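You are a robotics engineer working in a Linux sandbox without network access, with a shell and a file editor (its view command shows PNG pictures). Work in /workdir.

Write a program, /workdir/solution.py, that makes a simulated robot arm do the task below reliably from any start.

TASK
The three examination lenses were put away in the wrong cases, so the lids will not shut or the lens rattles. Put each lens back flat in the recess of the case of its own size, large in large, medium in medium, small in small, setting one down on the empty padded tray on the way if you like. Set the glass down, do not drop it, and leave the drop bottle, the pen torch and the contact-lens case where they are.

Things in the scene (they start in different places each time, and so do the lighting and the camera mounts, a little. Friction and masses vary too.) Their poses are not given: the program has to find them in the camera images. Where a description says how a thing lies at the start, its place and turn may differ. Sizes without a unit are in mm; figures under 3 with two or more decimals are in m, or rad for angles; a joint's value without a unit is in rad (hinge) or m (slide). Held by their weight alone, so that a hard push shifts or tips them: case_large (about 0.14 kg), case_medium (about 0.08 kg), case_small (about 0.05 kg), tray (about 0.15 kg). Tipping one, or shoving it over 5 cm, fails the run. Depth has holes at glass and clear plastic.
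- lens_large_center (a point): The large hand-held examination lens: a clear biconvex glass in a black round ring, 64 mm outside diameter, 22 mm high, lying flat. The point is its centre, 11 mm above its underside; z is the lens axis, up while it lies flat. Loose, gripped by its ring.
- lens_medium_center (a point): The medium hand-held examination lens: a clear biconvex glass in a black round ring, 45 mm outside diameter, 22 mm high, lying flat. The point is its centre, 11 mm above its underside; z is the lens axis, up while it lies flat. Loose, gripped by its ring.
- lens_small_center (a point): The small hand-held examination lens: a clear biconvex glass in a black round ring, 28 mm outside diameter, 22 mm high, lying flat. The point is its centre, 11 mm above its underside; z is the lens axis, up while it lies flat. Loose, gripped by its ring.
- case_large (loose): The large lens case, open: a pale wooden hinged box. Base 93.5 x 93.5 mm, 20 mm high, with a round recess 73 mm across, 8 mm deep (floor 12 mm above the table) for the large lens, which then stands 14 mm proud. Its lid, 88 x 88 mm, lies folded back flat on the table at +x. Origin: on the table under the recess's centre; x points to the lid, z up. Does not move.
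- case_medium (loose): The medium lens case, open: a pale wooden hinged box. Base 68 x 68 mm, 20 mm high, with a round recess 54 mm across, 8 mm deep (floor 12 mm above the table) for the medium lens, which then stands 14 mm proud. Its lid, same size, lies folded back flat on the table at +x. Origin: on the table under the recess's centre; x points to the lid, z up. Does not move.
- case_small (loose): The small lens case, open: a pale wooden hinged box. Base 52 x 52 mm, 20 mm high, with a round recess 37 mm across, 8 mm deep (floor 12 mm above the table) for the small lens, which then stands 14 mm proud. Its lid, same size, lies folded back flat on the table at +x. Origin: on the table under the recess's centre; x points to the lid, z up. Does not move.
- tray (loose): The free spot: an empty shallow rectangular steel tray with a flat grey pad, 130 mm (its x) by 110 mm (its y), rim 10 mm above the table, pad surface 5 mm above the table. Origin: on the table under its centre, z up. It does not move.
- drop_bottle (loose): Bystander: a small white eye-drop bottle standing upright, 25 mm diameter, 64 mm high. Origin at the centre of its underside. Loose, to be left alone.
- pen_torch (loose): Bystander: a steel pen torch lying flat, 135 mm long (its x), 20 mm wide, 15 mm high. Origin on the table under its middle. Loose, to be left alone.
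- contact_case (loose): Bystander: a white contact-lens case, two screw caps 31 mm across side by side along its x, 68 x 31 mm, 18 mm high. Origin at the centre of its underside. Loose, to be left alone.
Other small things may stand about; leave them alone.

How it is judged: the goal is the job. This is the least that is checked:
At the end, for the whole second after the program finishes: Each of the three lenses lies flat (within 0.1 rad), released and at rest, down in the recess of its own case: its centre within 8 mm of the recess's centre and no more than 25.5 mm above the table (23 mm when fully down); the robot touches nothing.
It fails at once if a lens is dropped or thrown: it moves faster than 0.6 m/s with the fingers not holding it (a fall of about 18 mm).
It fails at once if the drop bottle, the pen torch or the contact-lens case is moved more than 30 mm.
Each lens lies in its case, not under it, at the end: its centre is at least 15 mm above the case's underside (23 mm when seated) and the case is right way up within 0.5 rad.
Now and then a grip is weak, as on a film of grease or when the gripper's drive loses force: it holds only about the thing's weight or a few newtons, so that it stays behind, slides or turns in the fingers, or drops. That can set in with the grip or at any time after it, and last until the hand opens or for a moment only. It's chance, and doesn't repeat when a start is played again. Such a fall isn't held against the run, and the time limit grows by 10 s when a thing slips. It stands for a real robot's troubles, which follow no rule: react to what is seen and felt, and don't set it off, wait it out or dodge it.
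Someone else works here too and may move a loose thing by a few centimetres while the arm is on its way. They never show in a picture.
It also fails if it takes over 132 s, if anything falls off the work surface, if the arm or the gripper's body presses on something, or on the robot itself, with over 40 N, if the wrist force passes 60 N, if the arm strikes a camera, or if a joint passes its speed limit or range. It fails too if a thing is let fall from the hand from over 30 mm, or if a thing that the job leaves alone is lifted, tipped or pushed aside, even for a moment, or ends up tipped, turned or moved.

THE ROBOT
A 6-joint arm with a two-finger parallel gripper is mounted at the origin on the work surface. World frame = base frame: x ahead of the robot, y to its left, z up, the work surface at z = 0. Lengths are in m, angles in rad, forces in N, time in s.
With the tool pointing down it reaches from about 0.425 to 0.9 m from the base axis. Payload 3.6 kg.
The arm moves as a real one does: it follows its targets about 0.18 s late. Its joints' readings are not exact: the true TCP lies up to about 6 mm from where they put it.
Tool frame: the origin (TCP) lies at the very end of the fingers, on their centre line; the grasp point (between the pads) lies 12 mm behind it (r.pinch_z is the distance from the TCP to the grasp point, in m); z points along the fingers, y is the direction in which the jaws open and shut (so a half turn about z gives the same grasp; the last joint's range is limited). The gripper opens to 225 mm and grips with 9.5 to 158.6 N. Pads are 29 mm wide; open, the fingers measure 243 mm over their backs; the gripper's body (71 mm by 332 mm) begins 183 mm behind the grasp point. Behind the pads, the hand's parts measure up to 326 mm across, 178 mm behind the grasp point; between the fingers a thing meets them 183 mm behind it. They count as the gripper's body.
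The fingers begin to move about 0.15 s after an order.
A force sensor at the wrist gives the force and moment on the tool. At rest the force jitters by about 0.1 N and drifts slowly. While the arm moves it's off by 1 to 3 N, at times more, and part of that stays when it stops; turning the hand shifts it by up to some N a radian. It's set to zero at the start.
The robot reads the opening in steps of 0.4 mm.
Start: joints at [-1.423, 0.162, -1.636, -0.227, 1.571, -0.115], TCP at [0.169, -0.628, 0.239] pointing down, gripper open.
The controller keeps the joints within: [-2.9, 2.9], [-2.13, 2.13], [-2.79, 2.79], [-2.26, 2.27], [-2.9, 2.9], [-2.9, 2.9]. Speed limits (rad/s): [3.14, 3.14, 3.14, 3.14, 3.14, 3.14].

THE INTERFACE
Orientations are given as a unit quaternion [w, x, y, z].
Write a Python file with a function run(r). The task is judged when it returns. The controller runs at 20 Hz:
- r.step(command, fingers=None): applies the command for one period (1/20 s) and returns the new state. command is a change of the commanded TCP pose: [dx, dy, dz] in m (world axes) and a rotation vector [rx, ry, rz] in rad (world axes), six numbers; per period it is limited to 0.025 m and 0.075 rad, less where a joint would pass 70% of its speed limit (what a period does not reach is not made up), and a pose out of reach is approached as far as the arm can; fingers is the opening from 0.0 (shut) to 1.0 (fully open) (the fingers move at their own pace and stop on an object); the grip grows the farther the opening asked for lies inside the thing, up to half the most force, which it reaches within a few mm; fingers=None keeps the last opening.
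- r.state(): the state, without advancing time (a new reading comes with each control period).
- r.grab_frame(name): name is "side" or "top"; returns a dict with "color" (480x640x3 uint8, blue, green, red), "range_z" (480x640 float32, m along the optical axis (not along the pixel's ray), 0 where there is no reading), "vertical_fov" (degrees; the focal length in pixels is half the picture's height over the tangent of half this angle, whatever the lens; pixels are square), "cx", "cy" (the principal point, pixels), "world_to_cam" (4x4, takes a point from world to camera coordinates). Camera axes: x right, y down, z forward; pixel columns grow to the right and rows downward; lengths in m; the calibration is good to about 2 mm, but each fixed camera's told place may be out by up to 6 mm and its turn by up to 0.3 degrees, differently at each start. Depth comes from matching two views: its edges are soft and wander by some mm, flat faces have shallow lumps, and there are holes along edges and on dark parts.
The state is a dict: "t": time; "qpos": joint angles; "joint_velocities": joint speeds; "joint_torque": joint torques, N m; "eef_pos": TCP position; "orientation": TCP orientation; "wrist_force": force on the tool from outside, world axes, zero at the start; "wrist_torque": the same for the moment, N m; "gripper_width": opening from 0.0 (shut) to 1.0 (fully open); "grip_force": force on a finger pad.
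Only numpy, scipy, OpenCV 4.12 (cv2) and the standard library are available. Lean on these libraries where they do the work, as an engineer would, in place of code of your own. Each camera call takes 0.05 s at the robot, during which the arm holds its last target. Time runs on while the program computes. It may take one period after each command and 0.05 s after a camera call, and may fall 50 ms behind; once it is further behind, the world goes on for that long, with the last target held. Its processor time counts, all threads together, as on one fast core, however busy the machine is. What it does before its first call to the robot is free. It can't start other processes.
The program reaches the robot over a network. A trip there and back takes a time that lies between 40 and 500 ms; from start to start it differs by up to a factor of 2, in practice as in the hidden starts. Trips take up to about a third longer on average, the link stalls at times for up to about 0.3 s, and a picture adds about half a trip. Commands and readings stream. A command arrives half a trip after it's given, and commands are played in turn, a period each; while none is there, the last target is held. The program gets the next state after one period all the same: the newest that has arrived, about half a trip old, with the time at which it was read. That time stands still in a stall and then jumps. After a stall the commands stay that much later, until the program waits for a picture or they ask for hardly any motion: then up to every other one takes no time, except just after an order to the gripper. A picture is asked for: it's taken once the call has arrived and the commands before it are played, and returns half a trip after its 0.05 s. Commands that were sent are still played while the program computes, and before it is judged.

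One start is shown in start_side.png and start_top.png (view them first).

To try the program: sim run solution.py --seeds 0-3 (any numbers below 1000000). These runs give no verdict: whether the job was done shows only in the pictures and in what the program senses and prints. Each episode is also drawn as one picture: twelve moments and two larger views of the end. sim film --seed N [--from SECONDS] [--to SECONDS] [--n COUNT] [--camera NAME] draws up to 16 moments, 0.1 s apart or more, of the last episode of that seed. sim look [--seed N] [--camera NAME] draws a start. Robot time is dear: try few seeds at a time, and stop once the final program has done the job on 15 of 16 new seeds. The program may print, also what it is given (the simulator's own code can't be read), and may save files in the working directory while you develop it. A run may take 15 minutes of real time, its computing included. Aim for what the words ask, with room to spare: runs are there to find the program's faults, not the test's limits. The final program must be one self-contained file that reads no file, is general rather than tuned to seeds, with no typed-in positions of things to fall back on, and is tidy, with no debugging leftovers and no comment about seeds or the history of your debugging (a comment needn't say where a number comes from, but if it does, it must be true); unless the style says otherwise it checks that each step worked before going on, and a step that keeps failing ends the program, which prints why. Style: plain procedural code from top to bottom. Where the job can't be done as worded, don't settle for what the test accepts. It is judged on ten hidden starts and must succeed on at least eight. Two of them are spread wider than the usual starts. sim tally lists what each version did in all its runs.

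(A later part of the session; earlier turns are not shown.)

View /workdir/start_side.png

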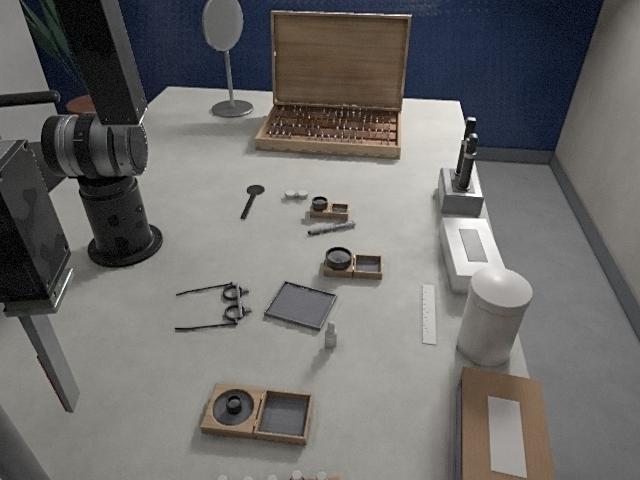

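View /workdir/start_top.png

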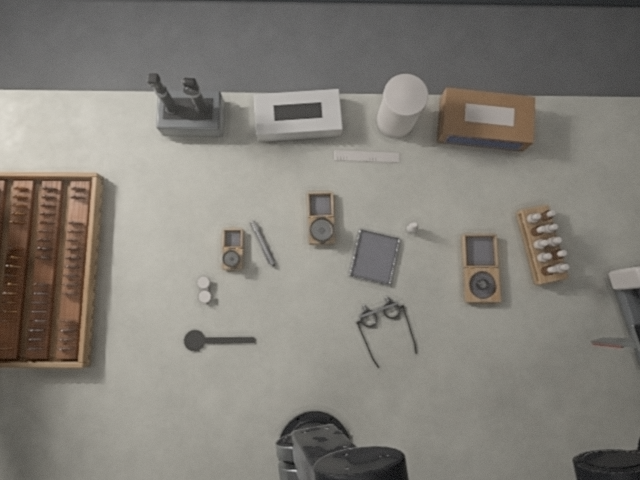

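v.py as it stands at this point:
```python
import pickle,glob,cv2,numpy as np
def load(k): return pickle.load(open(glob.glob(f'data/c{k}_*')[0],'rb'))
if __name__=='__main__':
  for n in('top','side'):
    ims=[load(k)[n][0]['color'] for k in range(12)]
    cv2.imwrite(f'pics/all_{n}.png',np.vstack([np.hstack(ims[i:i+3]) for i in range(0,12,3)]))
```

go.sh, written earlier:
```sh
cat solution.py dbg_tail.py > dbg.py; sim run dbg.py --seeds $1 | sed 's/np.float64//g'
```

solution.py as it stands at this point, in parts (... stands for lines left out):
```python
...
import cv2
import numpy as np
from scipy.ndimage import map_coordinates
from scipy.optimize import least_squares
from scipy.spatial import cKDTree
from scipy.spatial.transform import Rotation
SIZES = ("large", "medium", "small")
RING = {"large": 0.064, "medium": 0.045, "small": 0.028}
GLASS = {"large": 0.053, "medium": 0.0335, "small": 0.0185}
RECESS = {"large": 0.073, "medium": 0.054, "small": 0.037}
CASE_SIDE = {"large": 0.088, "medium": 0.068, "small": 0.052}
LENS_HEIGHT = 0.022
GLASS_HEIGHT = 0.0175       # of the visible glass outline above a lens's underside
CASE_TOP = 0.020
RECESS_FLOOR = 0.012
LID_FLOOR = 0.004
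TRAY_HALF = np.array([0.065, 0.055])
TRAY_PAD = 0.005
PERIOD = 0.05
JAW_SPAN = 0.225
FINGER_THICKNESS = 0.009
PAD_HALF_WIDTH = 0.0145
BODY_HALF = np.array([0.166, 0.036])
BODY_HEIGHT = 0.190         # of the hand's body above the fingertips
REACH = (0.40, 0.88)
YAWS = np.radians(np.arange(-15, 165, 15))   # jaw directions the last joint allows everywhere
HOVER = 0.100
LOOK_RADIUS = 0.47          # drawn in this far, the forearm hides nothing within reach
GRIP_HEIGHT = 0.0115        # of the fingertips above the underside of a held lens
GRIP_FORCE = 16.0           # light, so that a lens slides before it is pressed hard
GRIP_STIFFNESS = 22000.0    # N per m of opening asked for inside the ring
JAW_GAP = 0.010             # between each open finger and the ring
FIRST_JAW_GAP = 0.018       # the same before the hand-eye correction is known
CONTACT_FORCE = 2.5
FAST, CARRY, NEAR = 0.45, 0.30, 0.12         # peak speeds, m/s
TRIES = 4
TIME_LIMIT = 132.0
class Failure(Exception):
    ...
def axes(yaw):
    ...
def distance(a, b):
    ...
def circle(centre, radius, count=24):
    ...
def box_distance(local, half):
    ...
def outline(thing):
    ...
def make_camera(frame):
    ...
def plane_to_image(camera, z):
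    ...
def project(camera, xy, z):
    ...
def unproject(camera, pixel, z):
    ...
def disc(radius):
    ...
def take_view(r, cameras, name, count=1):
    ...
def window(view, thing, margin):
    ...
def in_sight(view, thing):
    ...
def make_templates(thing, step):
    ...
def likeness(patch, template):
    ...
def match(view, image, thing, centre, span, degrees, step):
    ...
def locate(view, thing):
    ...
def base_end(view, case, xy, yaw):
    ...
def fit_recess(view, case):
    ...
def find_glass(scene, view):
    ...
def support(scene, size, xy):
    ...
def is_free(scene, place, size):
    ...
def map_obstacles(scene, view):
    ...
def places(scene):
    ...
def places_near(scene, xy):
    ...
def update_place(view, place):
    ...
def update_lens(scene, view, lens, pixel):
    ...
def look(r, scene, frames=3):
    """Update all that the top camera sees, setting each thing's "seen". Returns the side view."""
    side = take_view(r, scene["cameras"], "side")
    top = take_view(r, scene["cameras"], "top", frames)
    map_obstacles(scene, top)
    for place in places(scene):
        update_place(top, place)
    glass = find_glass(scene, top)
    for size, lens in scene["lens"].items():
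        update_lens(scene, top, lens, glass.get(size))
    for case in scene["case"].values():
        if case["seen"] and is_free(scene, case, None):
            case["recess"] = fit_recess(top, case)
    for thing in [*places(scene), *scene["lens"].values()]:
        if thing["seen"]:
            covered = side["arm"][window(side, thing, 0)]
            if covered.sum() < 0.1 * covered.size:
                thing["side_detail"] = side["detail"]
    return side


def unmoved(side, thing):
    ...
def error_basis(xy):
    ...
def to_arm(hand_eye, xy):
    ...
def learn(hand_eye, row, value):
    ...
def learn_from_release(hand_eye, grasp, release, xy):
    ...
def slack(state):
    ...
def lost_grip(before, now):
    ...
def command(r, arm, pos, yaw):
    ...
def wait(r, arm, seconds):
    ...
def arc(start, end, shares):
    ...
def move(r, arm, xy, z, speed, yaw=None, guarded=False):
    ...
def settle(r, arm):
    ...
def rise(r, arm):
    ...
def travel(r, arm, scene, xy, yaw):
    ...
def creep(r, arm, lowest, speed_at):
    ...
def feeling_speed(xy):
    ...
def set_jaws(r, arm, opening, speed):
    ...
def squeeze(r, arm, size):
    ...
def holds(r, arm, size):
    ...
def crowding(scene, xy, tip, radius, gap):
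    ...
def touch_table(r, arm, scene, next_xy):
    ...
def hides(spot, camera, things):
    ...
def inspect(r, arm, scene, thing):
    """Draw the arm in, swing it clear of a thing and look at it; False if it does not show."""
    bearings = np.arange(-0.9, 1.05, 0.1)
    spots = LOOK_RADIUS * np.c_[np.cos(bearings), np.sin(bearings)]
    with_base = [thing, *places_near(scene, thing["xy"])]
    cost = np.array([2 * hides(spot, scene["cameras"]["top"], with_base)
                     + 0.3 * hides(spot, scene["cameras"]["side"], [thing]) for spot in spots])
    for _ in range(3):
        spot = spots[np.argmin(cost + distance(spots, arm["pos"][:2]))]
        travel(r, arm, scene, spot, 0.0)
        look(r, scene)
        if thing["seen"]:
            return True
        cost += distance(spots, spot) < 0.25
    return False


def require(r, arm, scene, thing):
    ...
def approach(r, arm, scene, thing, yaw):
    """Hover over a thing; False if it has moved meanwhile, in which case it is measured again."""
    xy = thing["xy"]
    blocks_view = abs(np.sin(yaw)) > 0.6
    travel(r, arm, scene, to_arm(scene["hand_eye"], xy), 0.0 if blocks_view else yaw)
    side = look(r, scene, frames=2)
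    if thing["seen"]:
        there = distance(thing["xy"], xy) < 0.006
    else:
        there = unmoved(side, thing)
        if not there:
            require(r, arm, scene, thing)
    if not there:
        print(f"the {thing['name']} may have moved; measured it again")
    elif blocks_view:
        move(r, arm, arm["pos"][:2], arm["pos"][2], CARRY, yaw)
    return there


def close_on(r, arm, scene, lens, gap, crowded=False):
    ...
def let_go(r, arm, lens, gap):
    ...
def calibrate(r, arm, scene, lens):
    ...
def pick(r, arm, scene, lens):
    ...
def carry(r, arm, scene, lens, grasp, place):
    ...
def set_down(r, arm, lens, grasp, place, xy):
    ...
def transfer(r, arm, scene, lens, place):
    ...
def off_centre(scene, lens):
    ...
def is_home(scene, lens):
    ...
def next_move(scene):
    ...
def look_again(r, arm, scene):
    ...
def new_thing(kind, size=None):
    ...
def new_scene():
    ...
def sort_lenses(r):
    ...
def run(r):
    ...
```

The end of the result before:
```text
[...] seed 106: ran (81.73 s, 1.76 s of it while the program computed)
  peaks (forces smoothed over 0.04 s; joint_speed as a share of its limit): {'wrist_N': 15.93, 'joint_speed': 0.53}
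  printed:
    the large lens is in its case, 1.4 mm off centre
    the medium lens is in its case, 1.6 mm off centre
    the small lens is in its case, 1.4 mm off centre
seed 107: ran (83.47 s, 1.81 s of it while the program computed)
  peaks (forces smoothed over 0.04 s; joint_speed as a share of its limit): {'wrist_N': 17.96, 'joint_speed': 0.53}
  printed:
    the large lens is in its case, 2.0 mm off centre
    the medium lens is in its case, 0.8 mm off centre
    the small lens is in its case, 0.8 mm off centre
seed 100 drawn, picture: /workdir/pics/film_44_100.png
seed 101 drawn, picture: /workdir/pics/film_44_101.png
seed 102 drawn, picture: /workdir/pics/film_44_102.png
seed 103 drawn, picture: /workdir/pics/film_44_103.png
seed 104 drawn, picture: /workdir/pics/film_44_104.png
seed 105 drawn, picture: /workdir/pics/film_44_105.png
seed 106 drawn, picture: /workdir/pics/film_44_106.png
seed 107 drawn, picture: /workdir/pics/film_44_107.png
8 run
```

```bash
cd /workdir; sim run solution.py --seeds 108-115 | grep -v drawn; python3 - <<'E'
import cv2,glob,numpy as np
ims=[]
for s in range(100,116):
    im=cv2.imread(sorted(glob.glob(f'pics/film_*_{s}.png'))[-1]);c=im[675+120:675+410,600+190:600+420].copy();c=cv2.resize(c,None,fx=2,fy=2,interpolation=cv2.INTER_CUBIC);cv2.putText(c,str(s),(5,25),0,.8,(0,255,255),2);ims.append(c)
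for k in(0,1):cv2.imwrite(f'pics/end{k}.png',np.vstack([np.hstack(ims[8*k+i:8*k+i+4]) for i in(0,4)]))
E
sim tally | tail -30
```

View /workdir/pics/end0.png

View /workdir/pics/end1.png

```text
seed 108: ran (80.23 s, 1.78 s of it while the program computed)
  peaks (forces smoothed over 0.04 s; joint_speed as a share of its limit): {'wrist_N': 18.46, 'joint_speed': 0.5}
  printed:
    the large lens is in its case, 1.6 mm off centre
    the medium lens is in its case, 0.9 mm off centre
    the small lens is in its case, 1.0 mm off centre
seed 109: ran (43.69 s, 1.46 s of it while the program computed)
  peaks (forces smoothed over 0.04 s; joint_speed as a share of its limit): {'wrist_N': 19.49, 'joint_speed': 0.42}
  printed:
    the large lens may have moved; measured it again
    the large lens may have moved; measured it again
    the large lens may have moved; measured it again
    the large lens may have moved; measured it again
    the large lens may have moved; measured it again
    stopped: the large lens keeps failing to go into the tray
seed 110: ran (81.0 s, 1.97 s of it while the program computed)
  peaks (forces smoothed over 0.04 s; joint_speed as a share of its limit): {'wrist_N': 18.41, 'joint_speed': 0.42}
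  printed:
    the large lens is in its case, 1.4 mm off centre
    the medium lens is in its case, 1.9 mm off centre
    the small lens is in its case, 1.4 mm off centre
seed 111: ran (80.18 s, 1.52 s of it while the program computed)
  peaks (forces smoothed over 0.04 s; joint_speed as a share of its limit): {'wrist_N': 19.84, 'joint_speed': 0.53}
  printed:
    the large lens is in its case, 0.7 mm off centre
    the medium lens is in its case, 0.5 mm off centre
    the small lens is in its case, 1.3 mm off centre
seed 112: ran (85.1 s, 1.72 s of it while the program computed)
  peaks (forces smoothed over 0.04 s; joint_speed as a share of its limit): {'wrist_N': 18.81, 'joint_speed': 0.42}
  printed:
    the large lens is in its case, 0.8 mm off centre
    the medium lens is in its case, 0.4 mm off centre
    the small lens is in its case, 1.5 mm off centre
seed 113: ran (79.33 s, 1.98 s of it while the program computed)
  peaks (forces smoothed over 0.04 s; joint_speed as a share of its limit): {'wrist_N': 18.41, 'joint_speed': 0.42}
  printed:
    the large lens is in its case, 1.0 mm off centre
    the medium lens is in its case, 1.1 mm off centre
    the small lens is in its case, 1.8 mm off centre
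seed 114: ran (84.13 s, 1.7 s of it while the program computed)
  peaks (forces smoothed over 0.04 s; joint_speed as a share of its limit): {'wrist_N': 18.8, 'joint_speed': 0.52}
  printed:
    the large lens is in its case, 1.3 mm off centre
    the medium lens is in its case, 1.2 mm off centre
    the small lens is in its case, 0.6 mm off centre
seed 115: ran (82.79 s, 1.93 s of it while the program computed)
  peaks (forces smoothed over 0.04 s; joint_speed as a share of its limit): {'wrist_N': 18.44, 'joint_speed': 0.42}
  printed:
    the large lens is in its case, 0.3 mm off centre
    the medium lens is in its case, 0.5 mm off centre
    the small lens is in its case, 1.0 mm off centre
8 run
versions 1-4: 14 runs
version 5, ex2.py: 1 runs, on seeds 0; peak wrist force 60 N, highest fall 0 mm, largest shift of a thing to be left alone 0 mm
version 6, ex2.py: 1 runs, on seeds 0; peak wrist force 60 N, highest fall 0 mm, largest shift of a thing to be left alone 7 mm
version 7, ex2.py: 1 runs, on seeds 0; peak wrist force 15 N, highest fall 2 mm, largest shift of a thing to be left alone 0 mm
version 8, dbg.py: 2 runs, on seeds 0-1; peak wrist force 18 N, highest fall 0 mm, largest shift of a thing to be left alone 0 mm
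version 9, dbg.py: 6 runs, on seeds 2-7; peak wrist force 18 N, highest fall 0 mm, largest shift of a thing to be left alone 0 mm
version 10, dbg.py: 6 runs, on seeds 8-13; peak wrist force 20 N, highest fall 0 mm, largest shift of a thing to be left alone 0 mm
version 11, inj_10.py: 1 runs, on seeds 10; peak wrist force 18 N, highest fall 1 mm, largest shift of a thing to be left alone 0 mm
version 12, inj_12.py: 1 runs, on seeds 12; peak wrist force 18 N, highest fall 2 mm, largest shift of a thing to be left alone 0 mm
version 13, inj_11.py: 1 runs, on seeds 11; peak wrist force 13 N, highest fall 1 mm, largest shift of a thing to be left alone 1 mm
version 14, inj_12.py: 1 runs, on seeds 12; peak wrist force 18 N, highest fall 5 mm, largest shift of a thing to be left alone 1 mm
version 15, inj_13.py: 1 runs, on seeds 13; peak wrist force 23 N, highest fall 1 mm, largest shift of a thing to be left alone 0 mm
version 16, solution.py as it stands: 16 runs, on seeds 100-115; peak wrist force 27 N, highest fall 0 mm, largest shift of a thing to be left alone 0 mm
```

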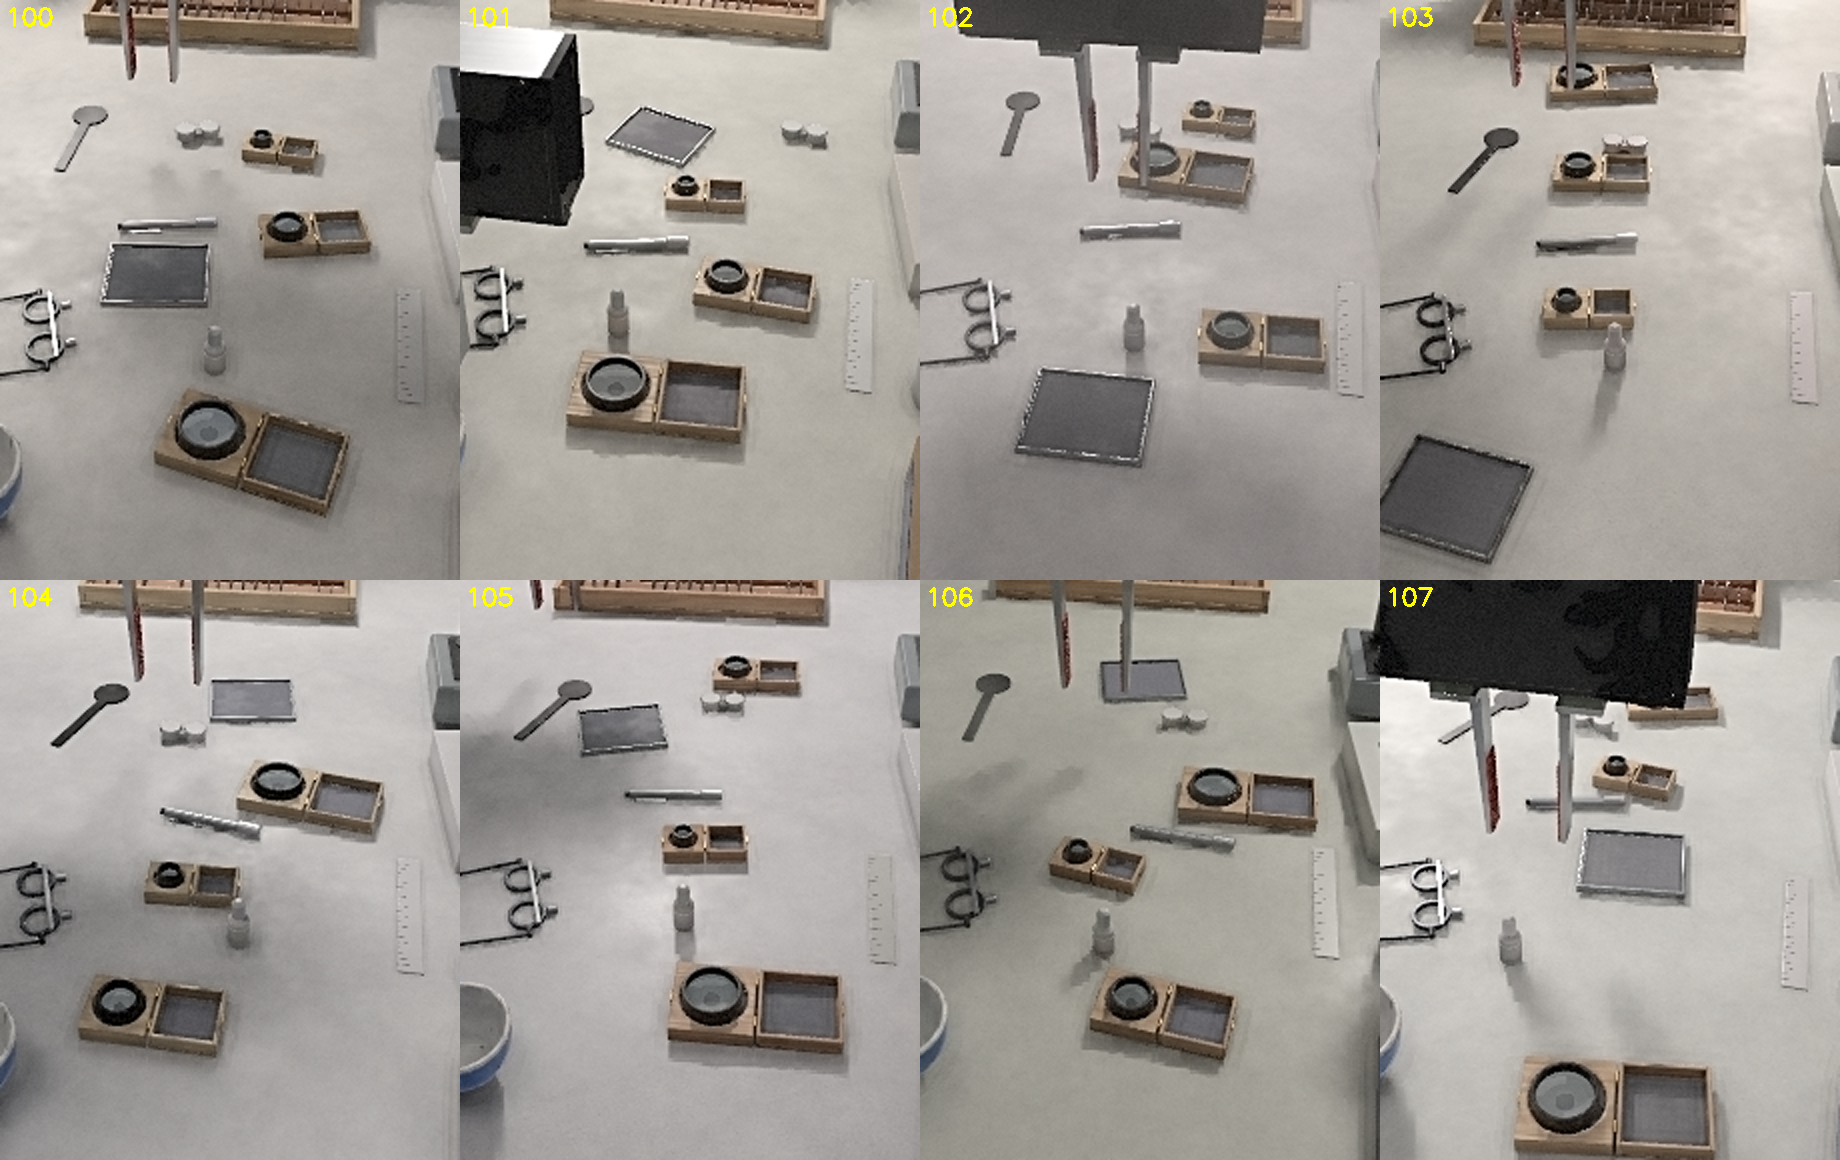

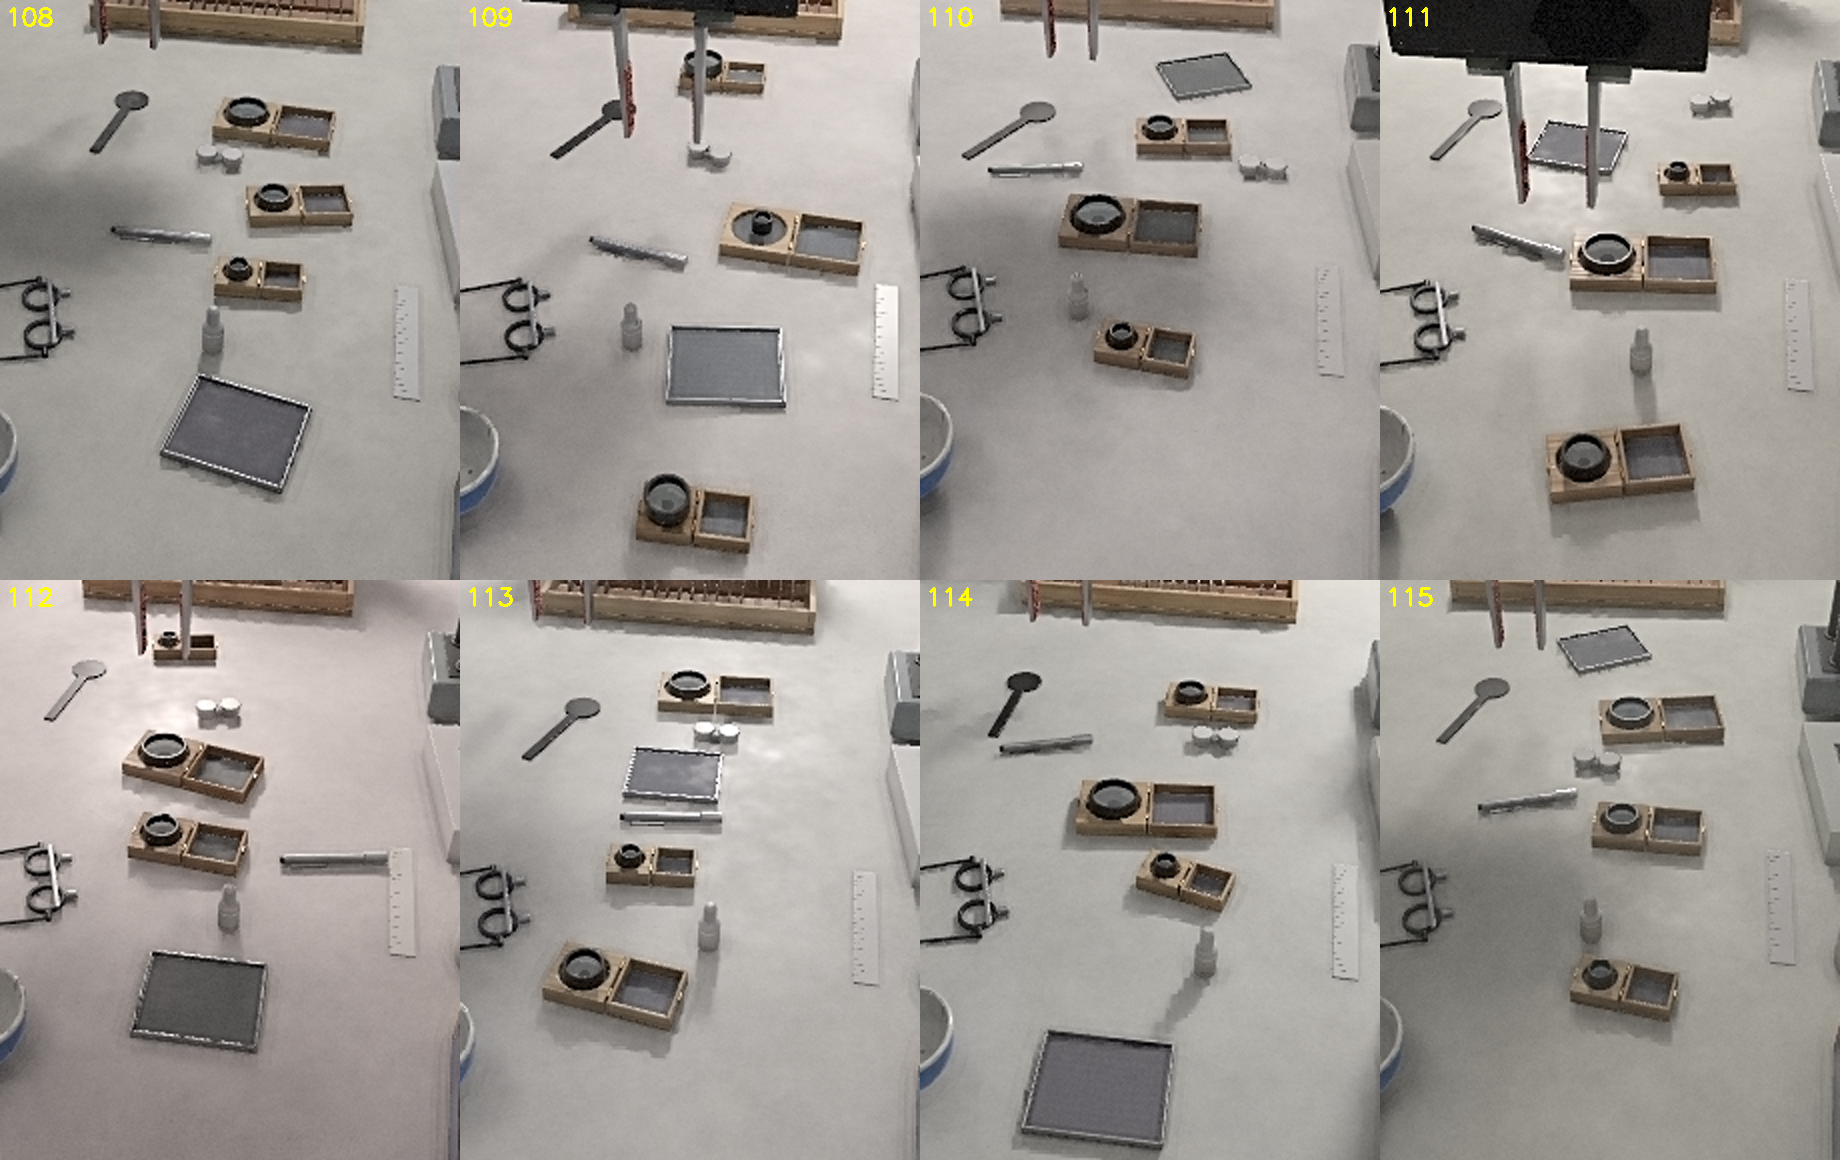

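```bash
cd /workdir; python3 - <<'E'
s=open('solution.py').read()
def rep(a,b):
    global s
    assert s.count(a)==1,a
    s=s.replace(a,b)
rep('''        if not there:
            require(r, arm, scene, thing)
''','''        if not there:
            thing["side_detail"] = side["detail"]    # serves next time if the arm, aside, blocks this camera
            require(r, arm, scene, thing)
''')
rep("np.arange(-0.9, 1.05, 0.1)","np.arange(-0.9, 1.25, 0.1)")
rep("+ 0.3 * hides(","+ 0.5 * hides(")
open('solution.py','w').write(s)
E
python3 - <<'E'
from v import *
import solution as S
d=load(5);c={n:S.make_camera(d[n][0]) for n in('top','side')}
b=np.arange(-0.9,1.25,.1);sp=.47*np.c_[np.cos(b),np.sin(b)]
for x,y in[(.52,.42),(.4,.45),(.6,.48),(.35,.35),(.68,.3),(.45,0),(.4,-.4),(.6,-.48),(.33,-.35)]:
    l=dict(S.new_thing('lens','large'),xy=np.array([x,y]));k=dict(S.new_thing('case','large'),xy=np.array([x,y]),yaw=0.)
    print((x,y),''.join('T' if S.hides(s,c['top'],[l,k]) else 's' if S.hides(s,c['side'],[l]) else '.' for s in sp))
E
bash go.sh 109
```

```text
(0.52, 0.42) ..ssssssssssTTTTTTTT..
(0.4, 0.45) .ssssssssssssTTTTTTTTT
(0.6, 0.48) ...sssssssss.TTTTTT...
(0.35, 0.35) ssssssssssssTTTTTTTT..
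(0.68, 0.3) .....ssss..TTTTTT.....
(0.45, 0) sssssssTTTTT..........
(0.4, -0.4) TTTTTTT...............
(0.6, -0.48) TTTTTT................
(0.33, -0.35) TTTTTTT...............
seed 109: ran (86.08 s, 2.86 s of it while the program computed)
  peaks (forces smoothed over 0.04 s; joint_speed as a share of its limit): {'wrist_N': 19.64, 'joint_speed': 0.53}
  printed:
    [11.9] creep -2.0 r 0.62
    [25.4]   shifted medium case [0.0, -4.0]
    [36.4] creep 0.1 r 0.62
    [39.5] large lens -> tray [581.6, -214.4] off [-1.6, -6.2] tmpl [0.0, 0.0] landed True surprise [(-3.0, 4.8), (2.2, 4.9), (2.1, 2.8), (3.6, 2.8)] Fmax 7.2
    [52.7] creep 0.7 r 0.62
    [55.7] medium lens -> medium case [472.1, 404.9] off [0.8, 0.6] tmpl [1.6, -0.2] landed True surprise [(-0.2, 0.7), (-0.8, 1.0)] Fmax 7.5
    [68.3] creep 0.4 r 0.68
    [71.5] small lens -> small case [550.2, -411.9] off [0.1, -1.5] tmpl [0.7, -1.1] landed True surprise [(0.3, 1.0), (0.8, 0.8)] Fmax 7.4
    [81.7] creep 0.5 r 0.6
    [84.7] large lens -> large case [600.4, 14.0] off [0.6, -0.6] tmpl [1.2, -0.1] landed True surprise [(-0.2, 0.6), (0.1, 0.2)] Fmax 6.0
    the large lens is in its case, 0.8 mm off centre
    the medium lens is in its case, 1.0 mm off centre
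    the small lens is in its case, 1.5 mm off centre
    logs/11695.pkl
seed 109 drawn, picture: /workdir/pics/film_53_109.png
1 run
```

```bash
cd /workdir; (sed 's/if covered.sum() < 0.1 \* covered.size:/if r.state()["t"] < 4:/' solution.py; cat dbg_tail.py) > inj_s.py; sim run inj_s.py --seeds 109 | cut -c1-110; sim run solution.py --seeds 200-207 | grep -v drawn
```

```text
seed 109: ran (92.28 s, 2.69 s of it while the program computed)
  peaks (forces smoothed over 0.04 s; joint_speed as a share of its limit): {'wrist_N': 19.56, 'joint_speed': 
  printed:
    [11.4] creep -2.0 r 0.62
    [25.2]   shifted medium case [0.0, -4.0]
    [26.8]   unmoved False large lens False
    the large lens may have moved; measured it again
    [28.5] large lens -> tray [581.8, -216.4] off [-109.3, 618.8] tmpl [0.0, 0.0] landed False surprise [(-3.0
    [39.7] creep 0.1 r 0.62
    [42.9] large lens -> tray [583.5, -214.2] off [-2.8, -6.5] tmpl [0.0, 0.0] landed True surprise [(2.6, 2.8
    [56.1] creep 0.7 r 0.62
    [59.4] medium lens -> medium case [472.1, 404.9] off [0.5, 0.9] tmpl [1.6, -0.3] landed True surprise [(0.
    [71.8] creep 0.4 r 0.68
    [75.0] small lens -> small case [550.2, -412.0] off [0.3, -0.4] tmpl [0.8, -1.4] landed True surprise [(0.
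    [76.2]   unmoved False large lens True
    the large lens may have moved; measured it again
    [77.8] large lens -> large case [600.4, 14.0] off [-18.6, -234.8] tmpl [1.1, -0.1] landed True surprise []
    [87.9] creep 0.5 r 0.6
    [90.9] large lens -> large case [600.4, 14.0] off [0.5, -0.4] tmpl [1.3, -0.1] landed True surprise [(0.1,
    the large lens is in its case, 0.6 mm off centre
    the medium lens is in its case, 1.0 mm off centre
    the small lens is in its case, 0.5 mm off centre
    logs/14352.pkl
seed 109 drawn, picture: /workdir/pics/film_54_109.png
1 run
seed 200: ran (83.93 s, 2.08 s of it while the program computed)
  peaks (forces smoothed over 0.04 s; joint_speed as a share of its limit): {'wrist_N': 15.22, 'joint_speed': 0.51}
  printed:
    the large lens is in its case, 0.8 mm off centre
    the medium lens is in its case, 1.8 mm off centre
    the small lens is in its case, 0.4 mm off centre
seed 201: ran (82.48 s, 1.72 s of it while the program computed)
  peaks (forces smoothed over 0.04 s; joint_speed as a share of its limit): {'wrist_N': 28.15, 'joint_speed': 0.42}
  printed:
    the large lens is in its case, 0.7 mm off centre
    the medium lens is in its case, 0.6 mm off centre
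    the small lens is in its case, 1.1 mm off centre
seed 202: ran (78.82 s, 1.8 s of it while the program computed)
  peaks (forces smoothed over 0.04 s; joint_speed as a share of its limit): {'wrist_N': 18.54, 'joint_speed': 0.42}
  printed:
    the large lens is in its case, 3.3 mm off centre
    the medium lens is in its case, 1.2 mm off centre
    the small lens is in its case, 2.0 mm off centre
seed 203: ran (78.55 s, 1.28 s of it while the program computed)
  peaks (forces smoothed over 0.04 s; joint_speed as a share of its limit): {'wrist_N': 15.8, 'joint_speed': 0.57}
  printed:
    the large lens is in its case, 0.7 mm off centre
    the medium lens is in its case, 1.6 mm off centre
    the small lens is in its case, 0.8 mm off centre
seed 204: ran (79.86 s, 1.71 s of it while the program computed)
  peaks (forces smoothed over 0.04 s; joint_speed as a share of its limit): {'wrist_N': 23.19, 'joint_speed': 0.55}
  printed:
    the large lens is in its case, 1.4 mm off centre
    the medium lens is in its case, 1.2 mm off centre
    the small lens is in its case, 1.9 mm off centre
seed 205: ran (80.38 s, 1.82 s of it while the program computed)
  peaks (forces smoothed over 0.04 s; joint_speed as a share of its limit): {'wrist_N': 18.42, 'joint_speed': 0.55}
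  printed:
    the large lens is in its case, 0.9 mm off centre
    the medium lens is in its case, 0.2 mm off centre
    the small lens is in its case, 1.0 mm off centre
seed 206: ran (80.12 s, 1.85 s of it while the program computed)
  peaks (forces smoothed over 0.04 s; joint_speed as a share of its limit): {'wrist_N': 22.58, 'joint_speed': 0.5}
  printed:
    the large lens is in its case, 0.8 mm off centre
    the medium lens is in its case, 0.6 mm off centre
    the small lens is in its case, 1.1 mm off centre
seed 207: ran (82.03 s, 1.85 s of it while the program computed)
  peaks (forces smoothed over 0.04 s; joint_speed as a share of its limit): {'wrist_N': 18.61, 'joint_speed': 0.49}
  printed:
    the large lens is in its case, 1.7 mm off centre
    the medium lens is in its case, 1.2 mm off centre
    the small lens is in its case, 0.5 mm off centre
8 run
```

```bash
cd /workdir; sim run solution.py --seeds 208-215 | grep -v drawn; python3 - <<'E'
import cv2,glob,numpy as np
ims=[]
for s in range(200,216):
    im=cv2.imread(sorted(glob.glob(f'pics/film_*_{s}.png'))[-1]);c=im[675+120:675+430,600+190:600+420].copy();c=cv2.resize(c,None,fx=1.6,fy=1.6,interpolation=cv2.INTER_CUBIC);cv2.putText(c,str(s),(5,25),0,.8,(0,255,255),2);ims.append(c)
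cv2.imwrite('pics/end0.png',np.vstack([np.hstack(ims[i:i+4]) for i in(0,4,8,12)]))
E
sim tally | tail -3; grep -n "#" solution.py | grep -v -- -----
```

View /workdir/pics/end0.png

```text
seed 208: ran (81.58 s, 1.78 s of it while the program computed)
  peaks (forces smoothed over 0.04 s; joint_speed as a share of its limit): {'wrist_N': 15.44, 'joint_speed': 0.42}
  printed:
    the large lens is in its case, 1.0 mm off centre
    the medium lens is in its case, 2.1 mm off centre
    the small lens is in its case, 1.3 mm off centre
seed 209: ran (84.33 s, 1.8 s of it while the program computed)
  peaks (forces smoothed over 0.04 s; joint_speed as a share of its limit): {'wrist_N': 25.71, 'joint_speed': 0.51}
  printed:
    the large lens is in its case, 0.9 mm off centre
    the medium lens is in its case, 1.8 mm off centre
    the small lens is in its case, 1.0 mm off centre
seed 210: ran (85.56 s, 1.88 s of it while the program computed)
  peaks (forces smoothed over 0.04 s; joint_speed as a share of its limit): {'wrist_N': 22.35, 'joint_speed': 0.42}
  printed:
    the large lens is in its case, 1.2 mm off centre
    the medium lens is in its case, 2.9 mm off centre
    the small lens is in its case, 1.4 mm off centre
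seed 211: ran (81.14 s, 1.72 s of it while the program computed)
  peaks (forces smoothed over 0.04 s; joint_speed as a share of its limit): {'wrist_N': 12.61, 'joint_speed': 0.48}
  printed:
    the large lens is in its case, 0.7 mm off centre
    the medium lens is in its case, 0.9 mm off centre
    the small lens is in its case, 1.2 mm off centre
seed 212: ran (80.03 s, 1.75 s of it while the program computed)
  peaks (forces smoothed over 0.04 s; joint_speed as a share of its limit): {'wrist_N': 15.91, 'joint_speed': 0.42}
  printed:
    the large lens is in its case, 1.8 mm off centre
    the medium lens is in its case, 0.7 mm off centre
    the small lens is in its case, 0.7 mm off centre
seed 213: ran (79.23 s, 1.87 s of it while the program computed)
  peaks (forces smoothed over 0.04 s; joint_speed as a share of its limit): {'wrist_N': 14.47, 'joint_speed': 0.42}
  printed:
    the large lens is in its case, 1.0 mm off centre
    the medium lens is in its case, 1.4 mm off centre
    the small lens is in its case, 1.1 mm off centre
seed 214: ran (79.8 s, 1.95 s of it while the program computed)
  peaks (forces smoothed over 0.04 s; joint_speed as a share of its limit): {'wrist_N': 19.77, 'joint_speed': 0.42}
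  printed:
    the large lens is in its case, 0.9 mm off centre
    the medium lens is in its case, 0.7 mm off centre
    the small lens is in its case, 0.8 mm off centre
seed 215: ran (79.93 s, 1.8 s of it while the program computed)
  peaks (forces smoothed over 0.04 s; joint_speed as a share of its limit): {'wrist_N': 19.98, 'joint_speed': 0.53}
  printed:
    the large lens is in its case, 0.9 mm off centre
    the medium lens is in its case, 2.1 mm off centre
    the small lens is in its case, 0.8 mm off centre
8 run
version 17, dbg.py: 1 runs, on seeds 109; peak wrist force 20 N, highest fall 0 mm, largest shift of a thing to be left alone 0 mm
version 18, inj_s.py: 1 runs, on seeds 109; peak wrist force 20 N, highest fall 0 mm, largest shift of a thing to be left alone 0 mm
version 19, solution.py as it stands: 16 runs, on seeds 200-215; peak wrist force 28 N, highest fall 0 mm, largest shift of a thing to be left alone 0 mm
23:GLASS_HEIGHT = 0.0175       # of the visible glass outline above a lens's underside
35:BODY_HEIGHT = 0.190         # of the hand's body above the fingertips
37:YAWS = np.radians(np.arange(-15, 165, 15))   # jaw directions the last joint allows everywhere
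40:LOOK_RADIUS = 0.47          # drawn in this far, the forearm hides nothing within reach
41:GRIP_HEIGHT = 0.0115        # of the fingertips above the underside of a held lens
42:GRIP_FORCE = 16.0           # light, so that a lens slides before it is pressed hard
43:GRIP_STIFFNESS = 22000.0    # N per m of opening asked for inside the ring
44:JAW_GAP = 0.010             # between each open finger and the ring
45:FIRST_JAW_GAP = 0.018       # the same before the hand-eye correction is known
47:FAST, CARRY, NEAR = 0.45, 0.30, 0.12         # peak speeds, m/s
429:        [4, 0], [0, 4],                         # shift
430:        [-3.5 * y, 3.5 * x], [3 * x, 3 * y],    # turn and scale
431:        2.5 * radial, 2 * tangential,           # joint offsets
667:            thing["side_detail"] = side["detail"]    # serves next time if the arm, aside, blocks this camera
685:            for z in (felt + 0.003, felt):    # take the load off, then stop just short of what was felt
830:    # A lens that stands high is the easiest first grip; a long way to the tray teaches the most.
```

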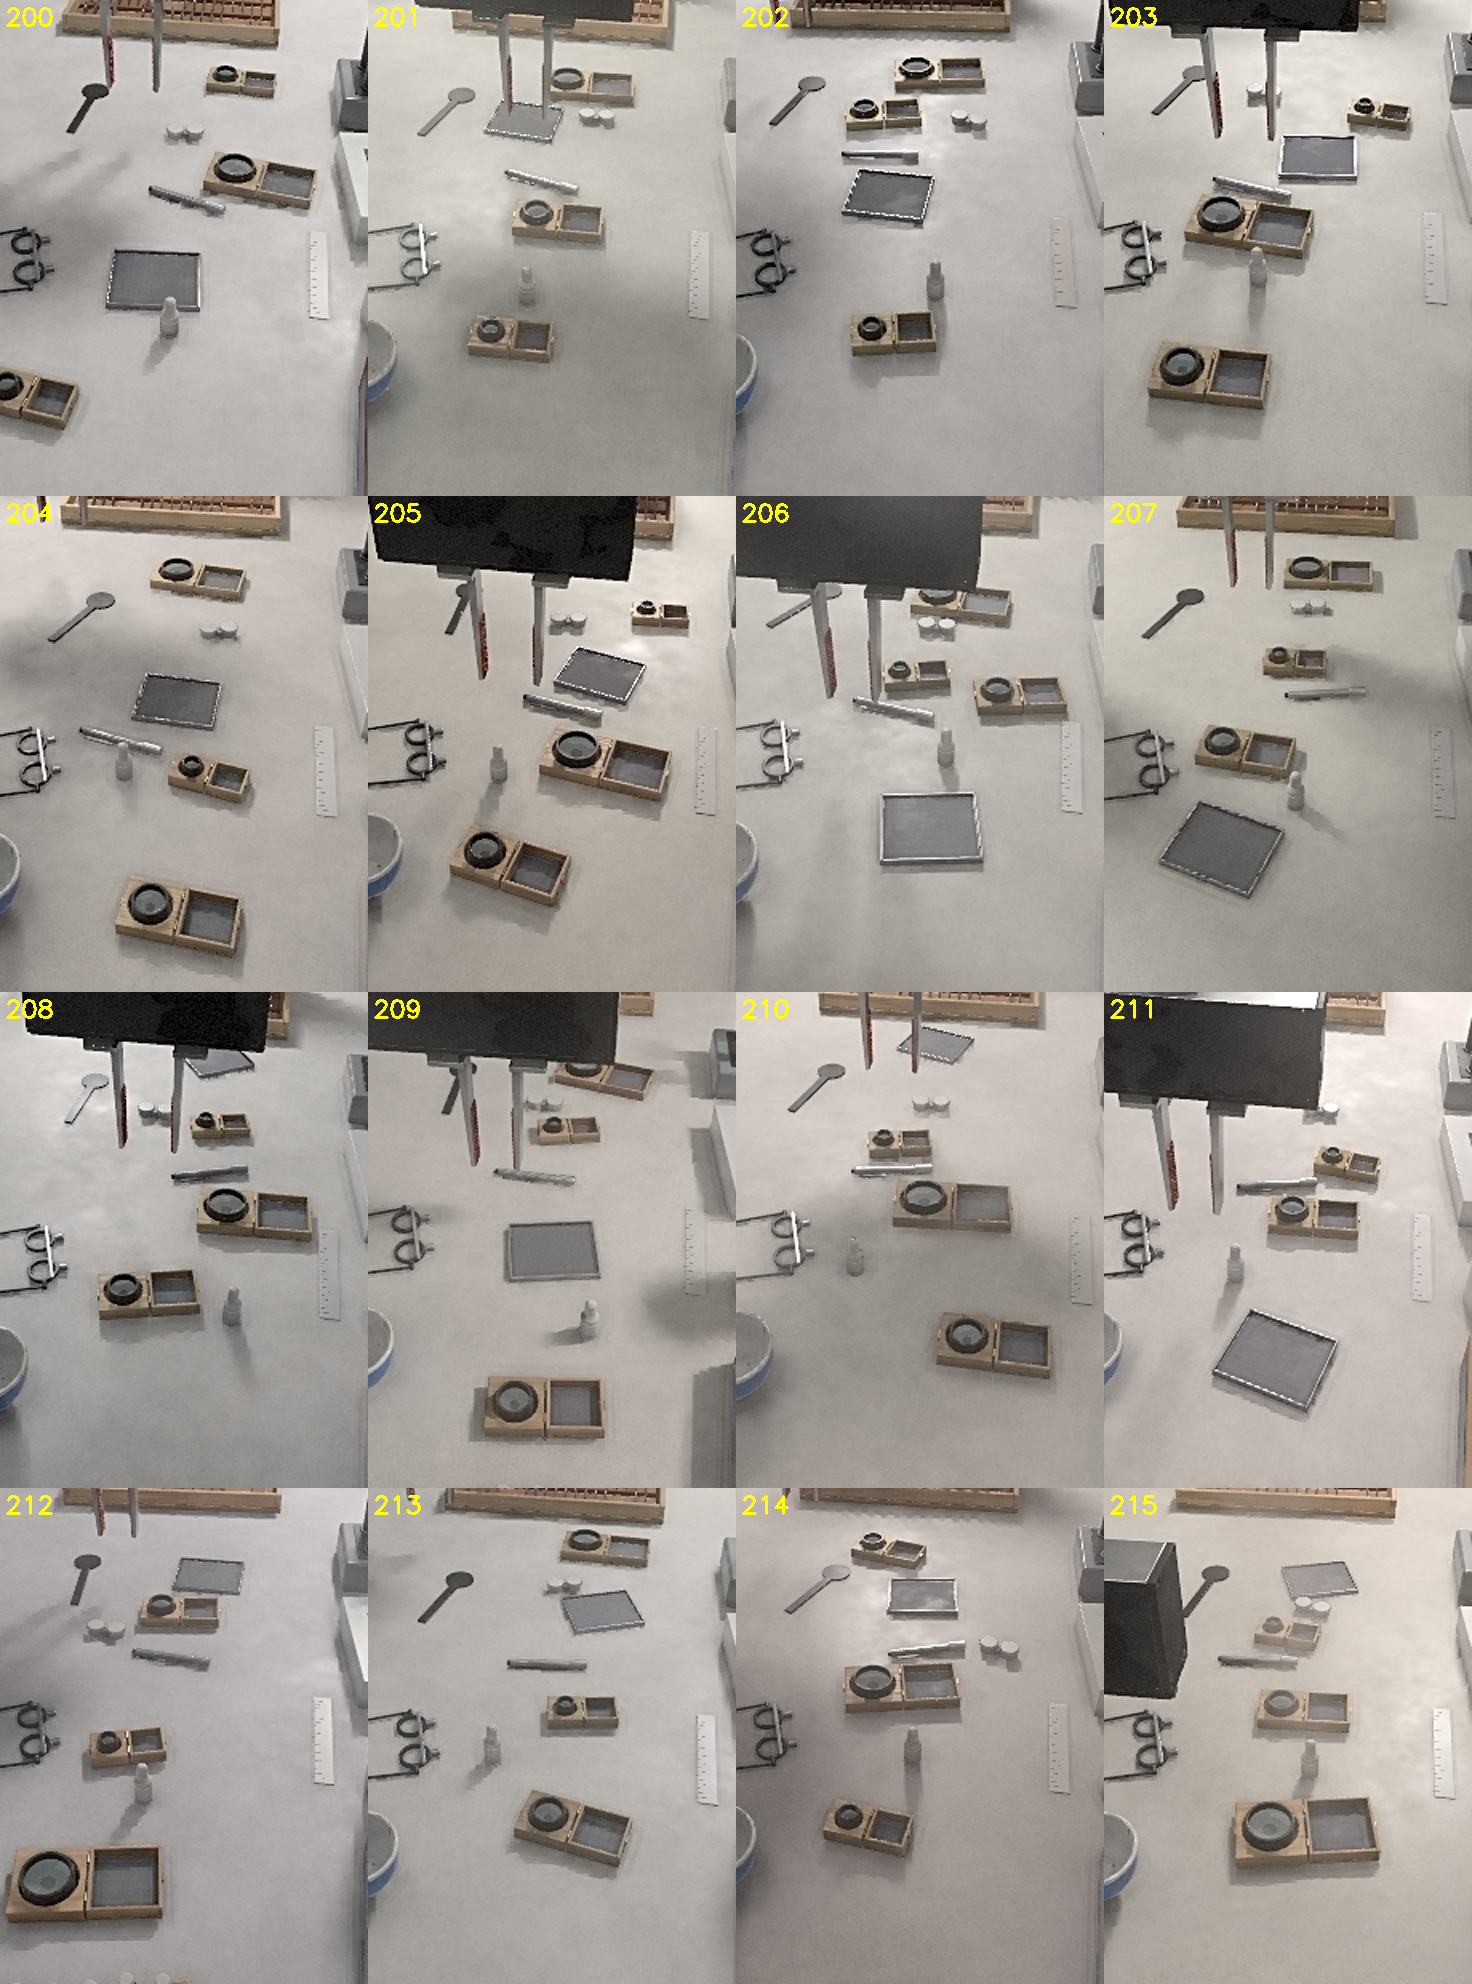

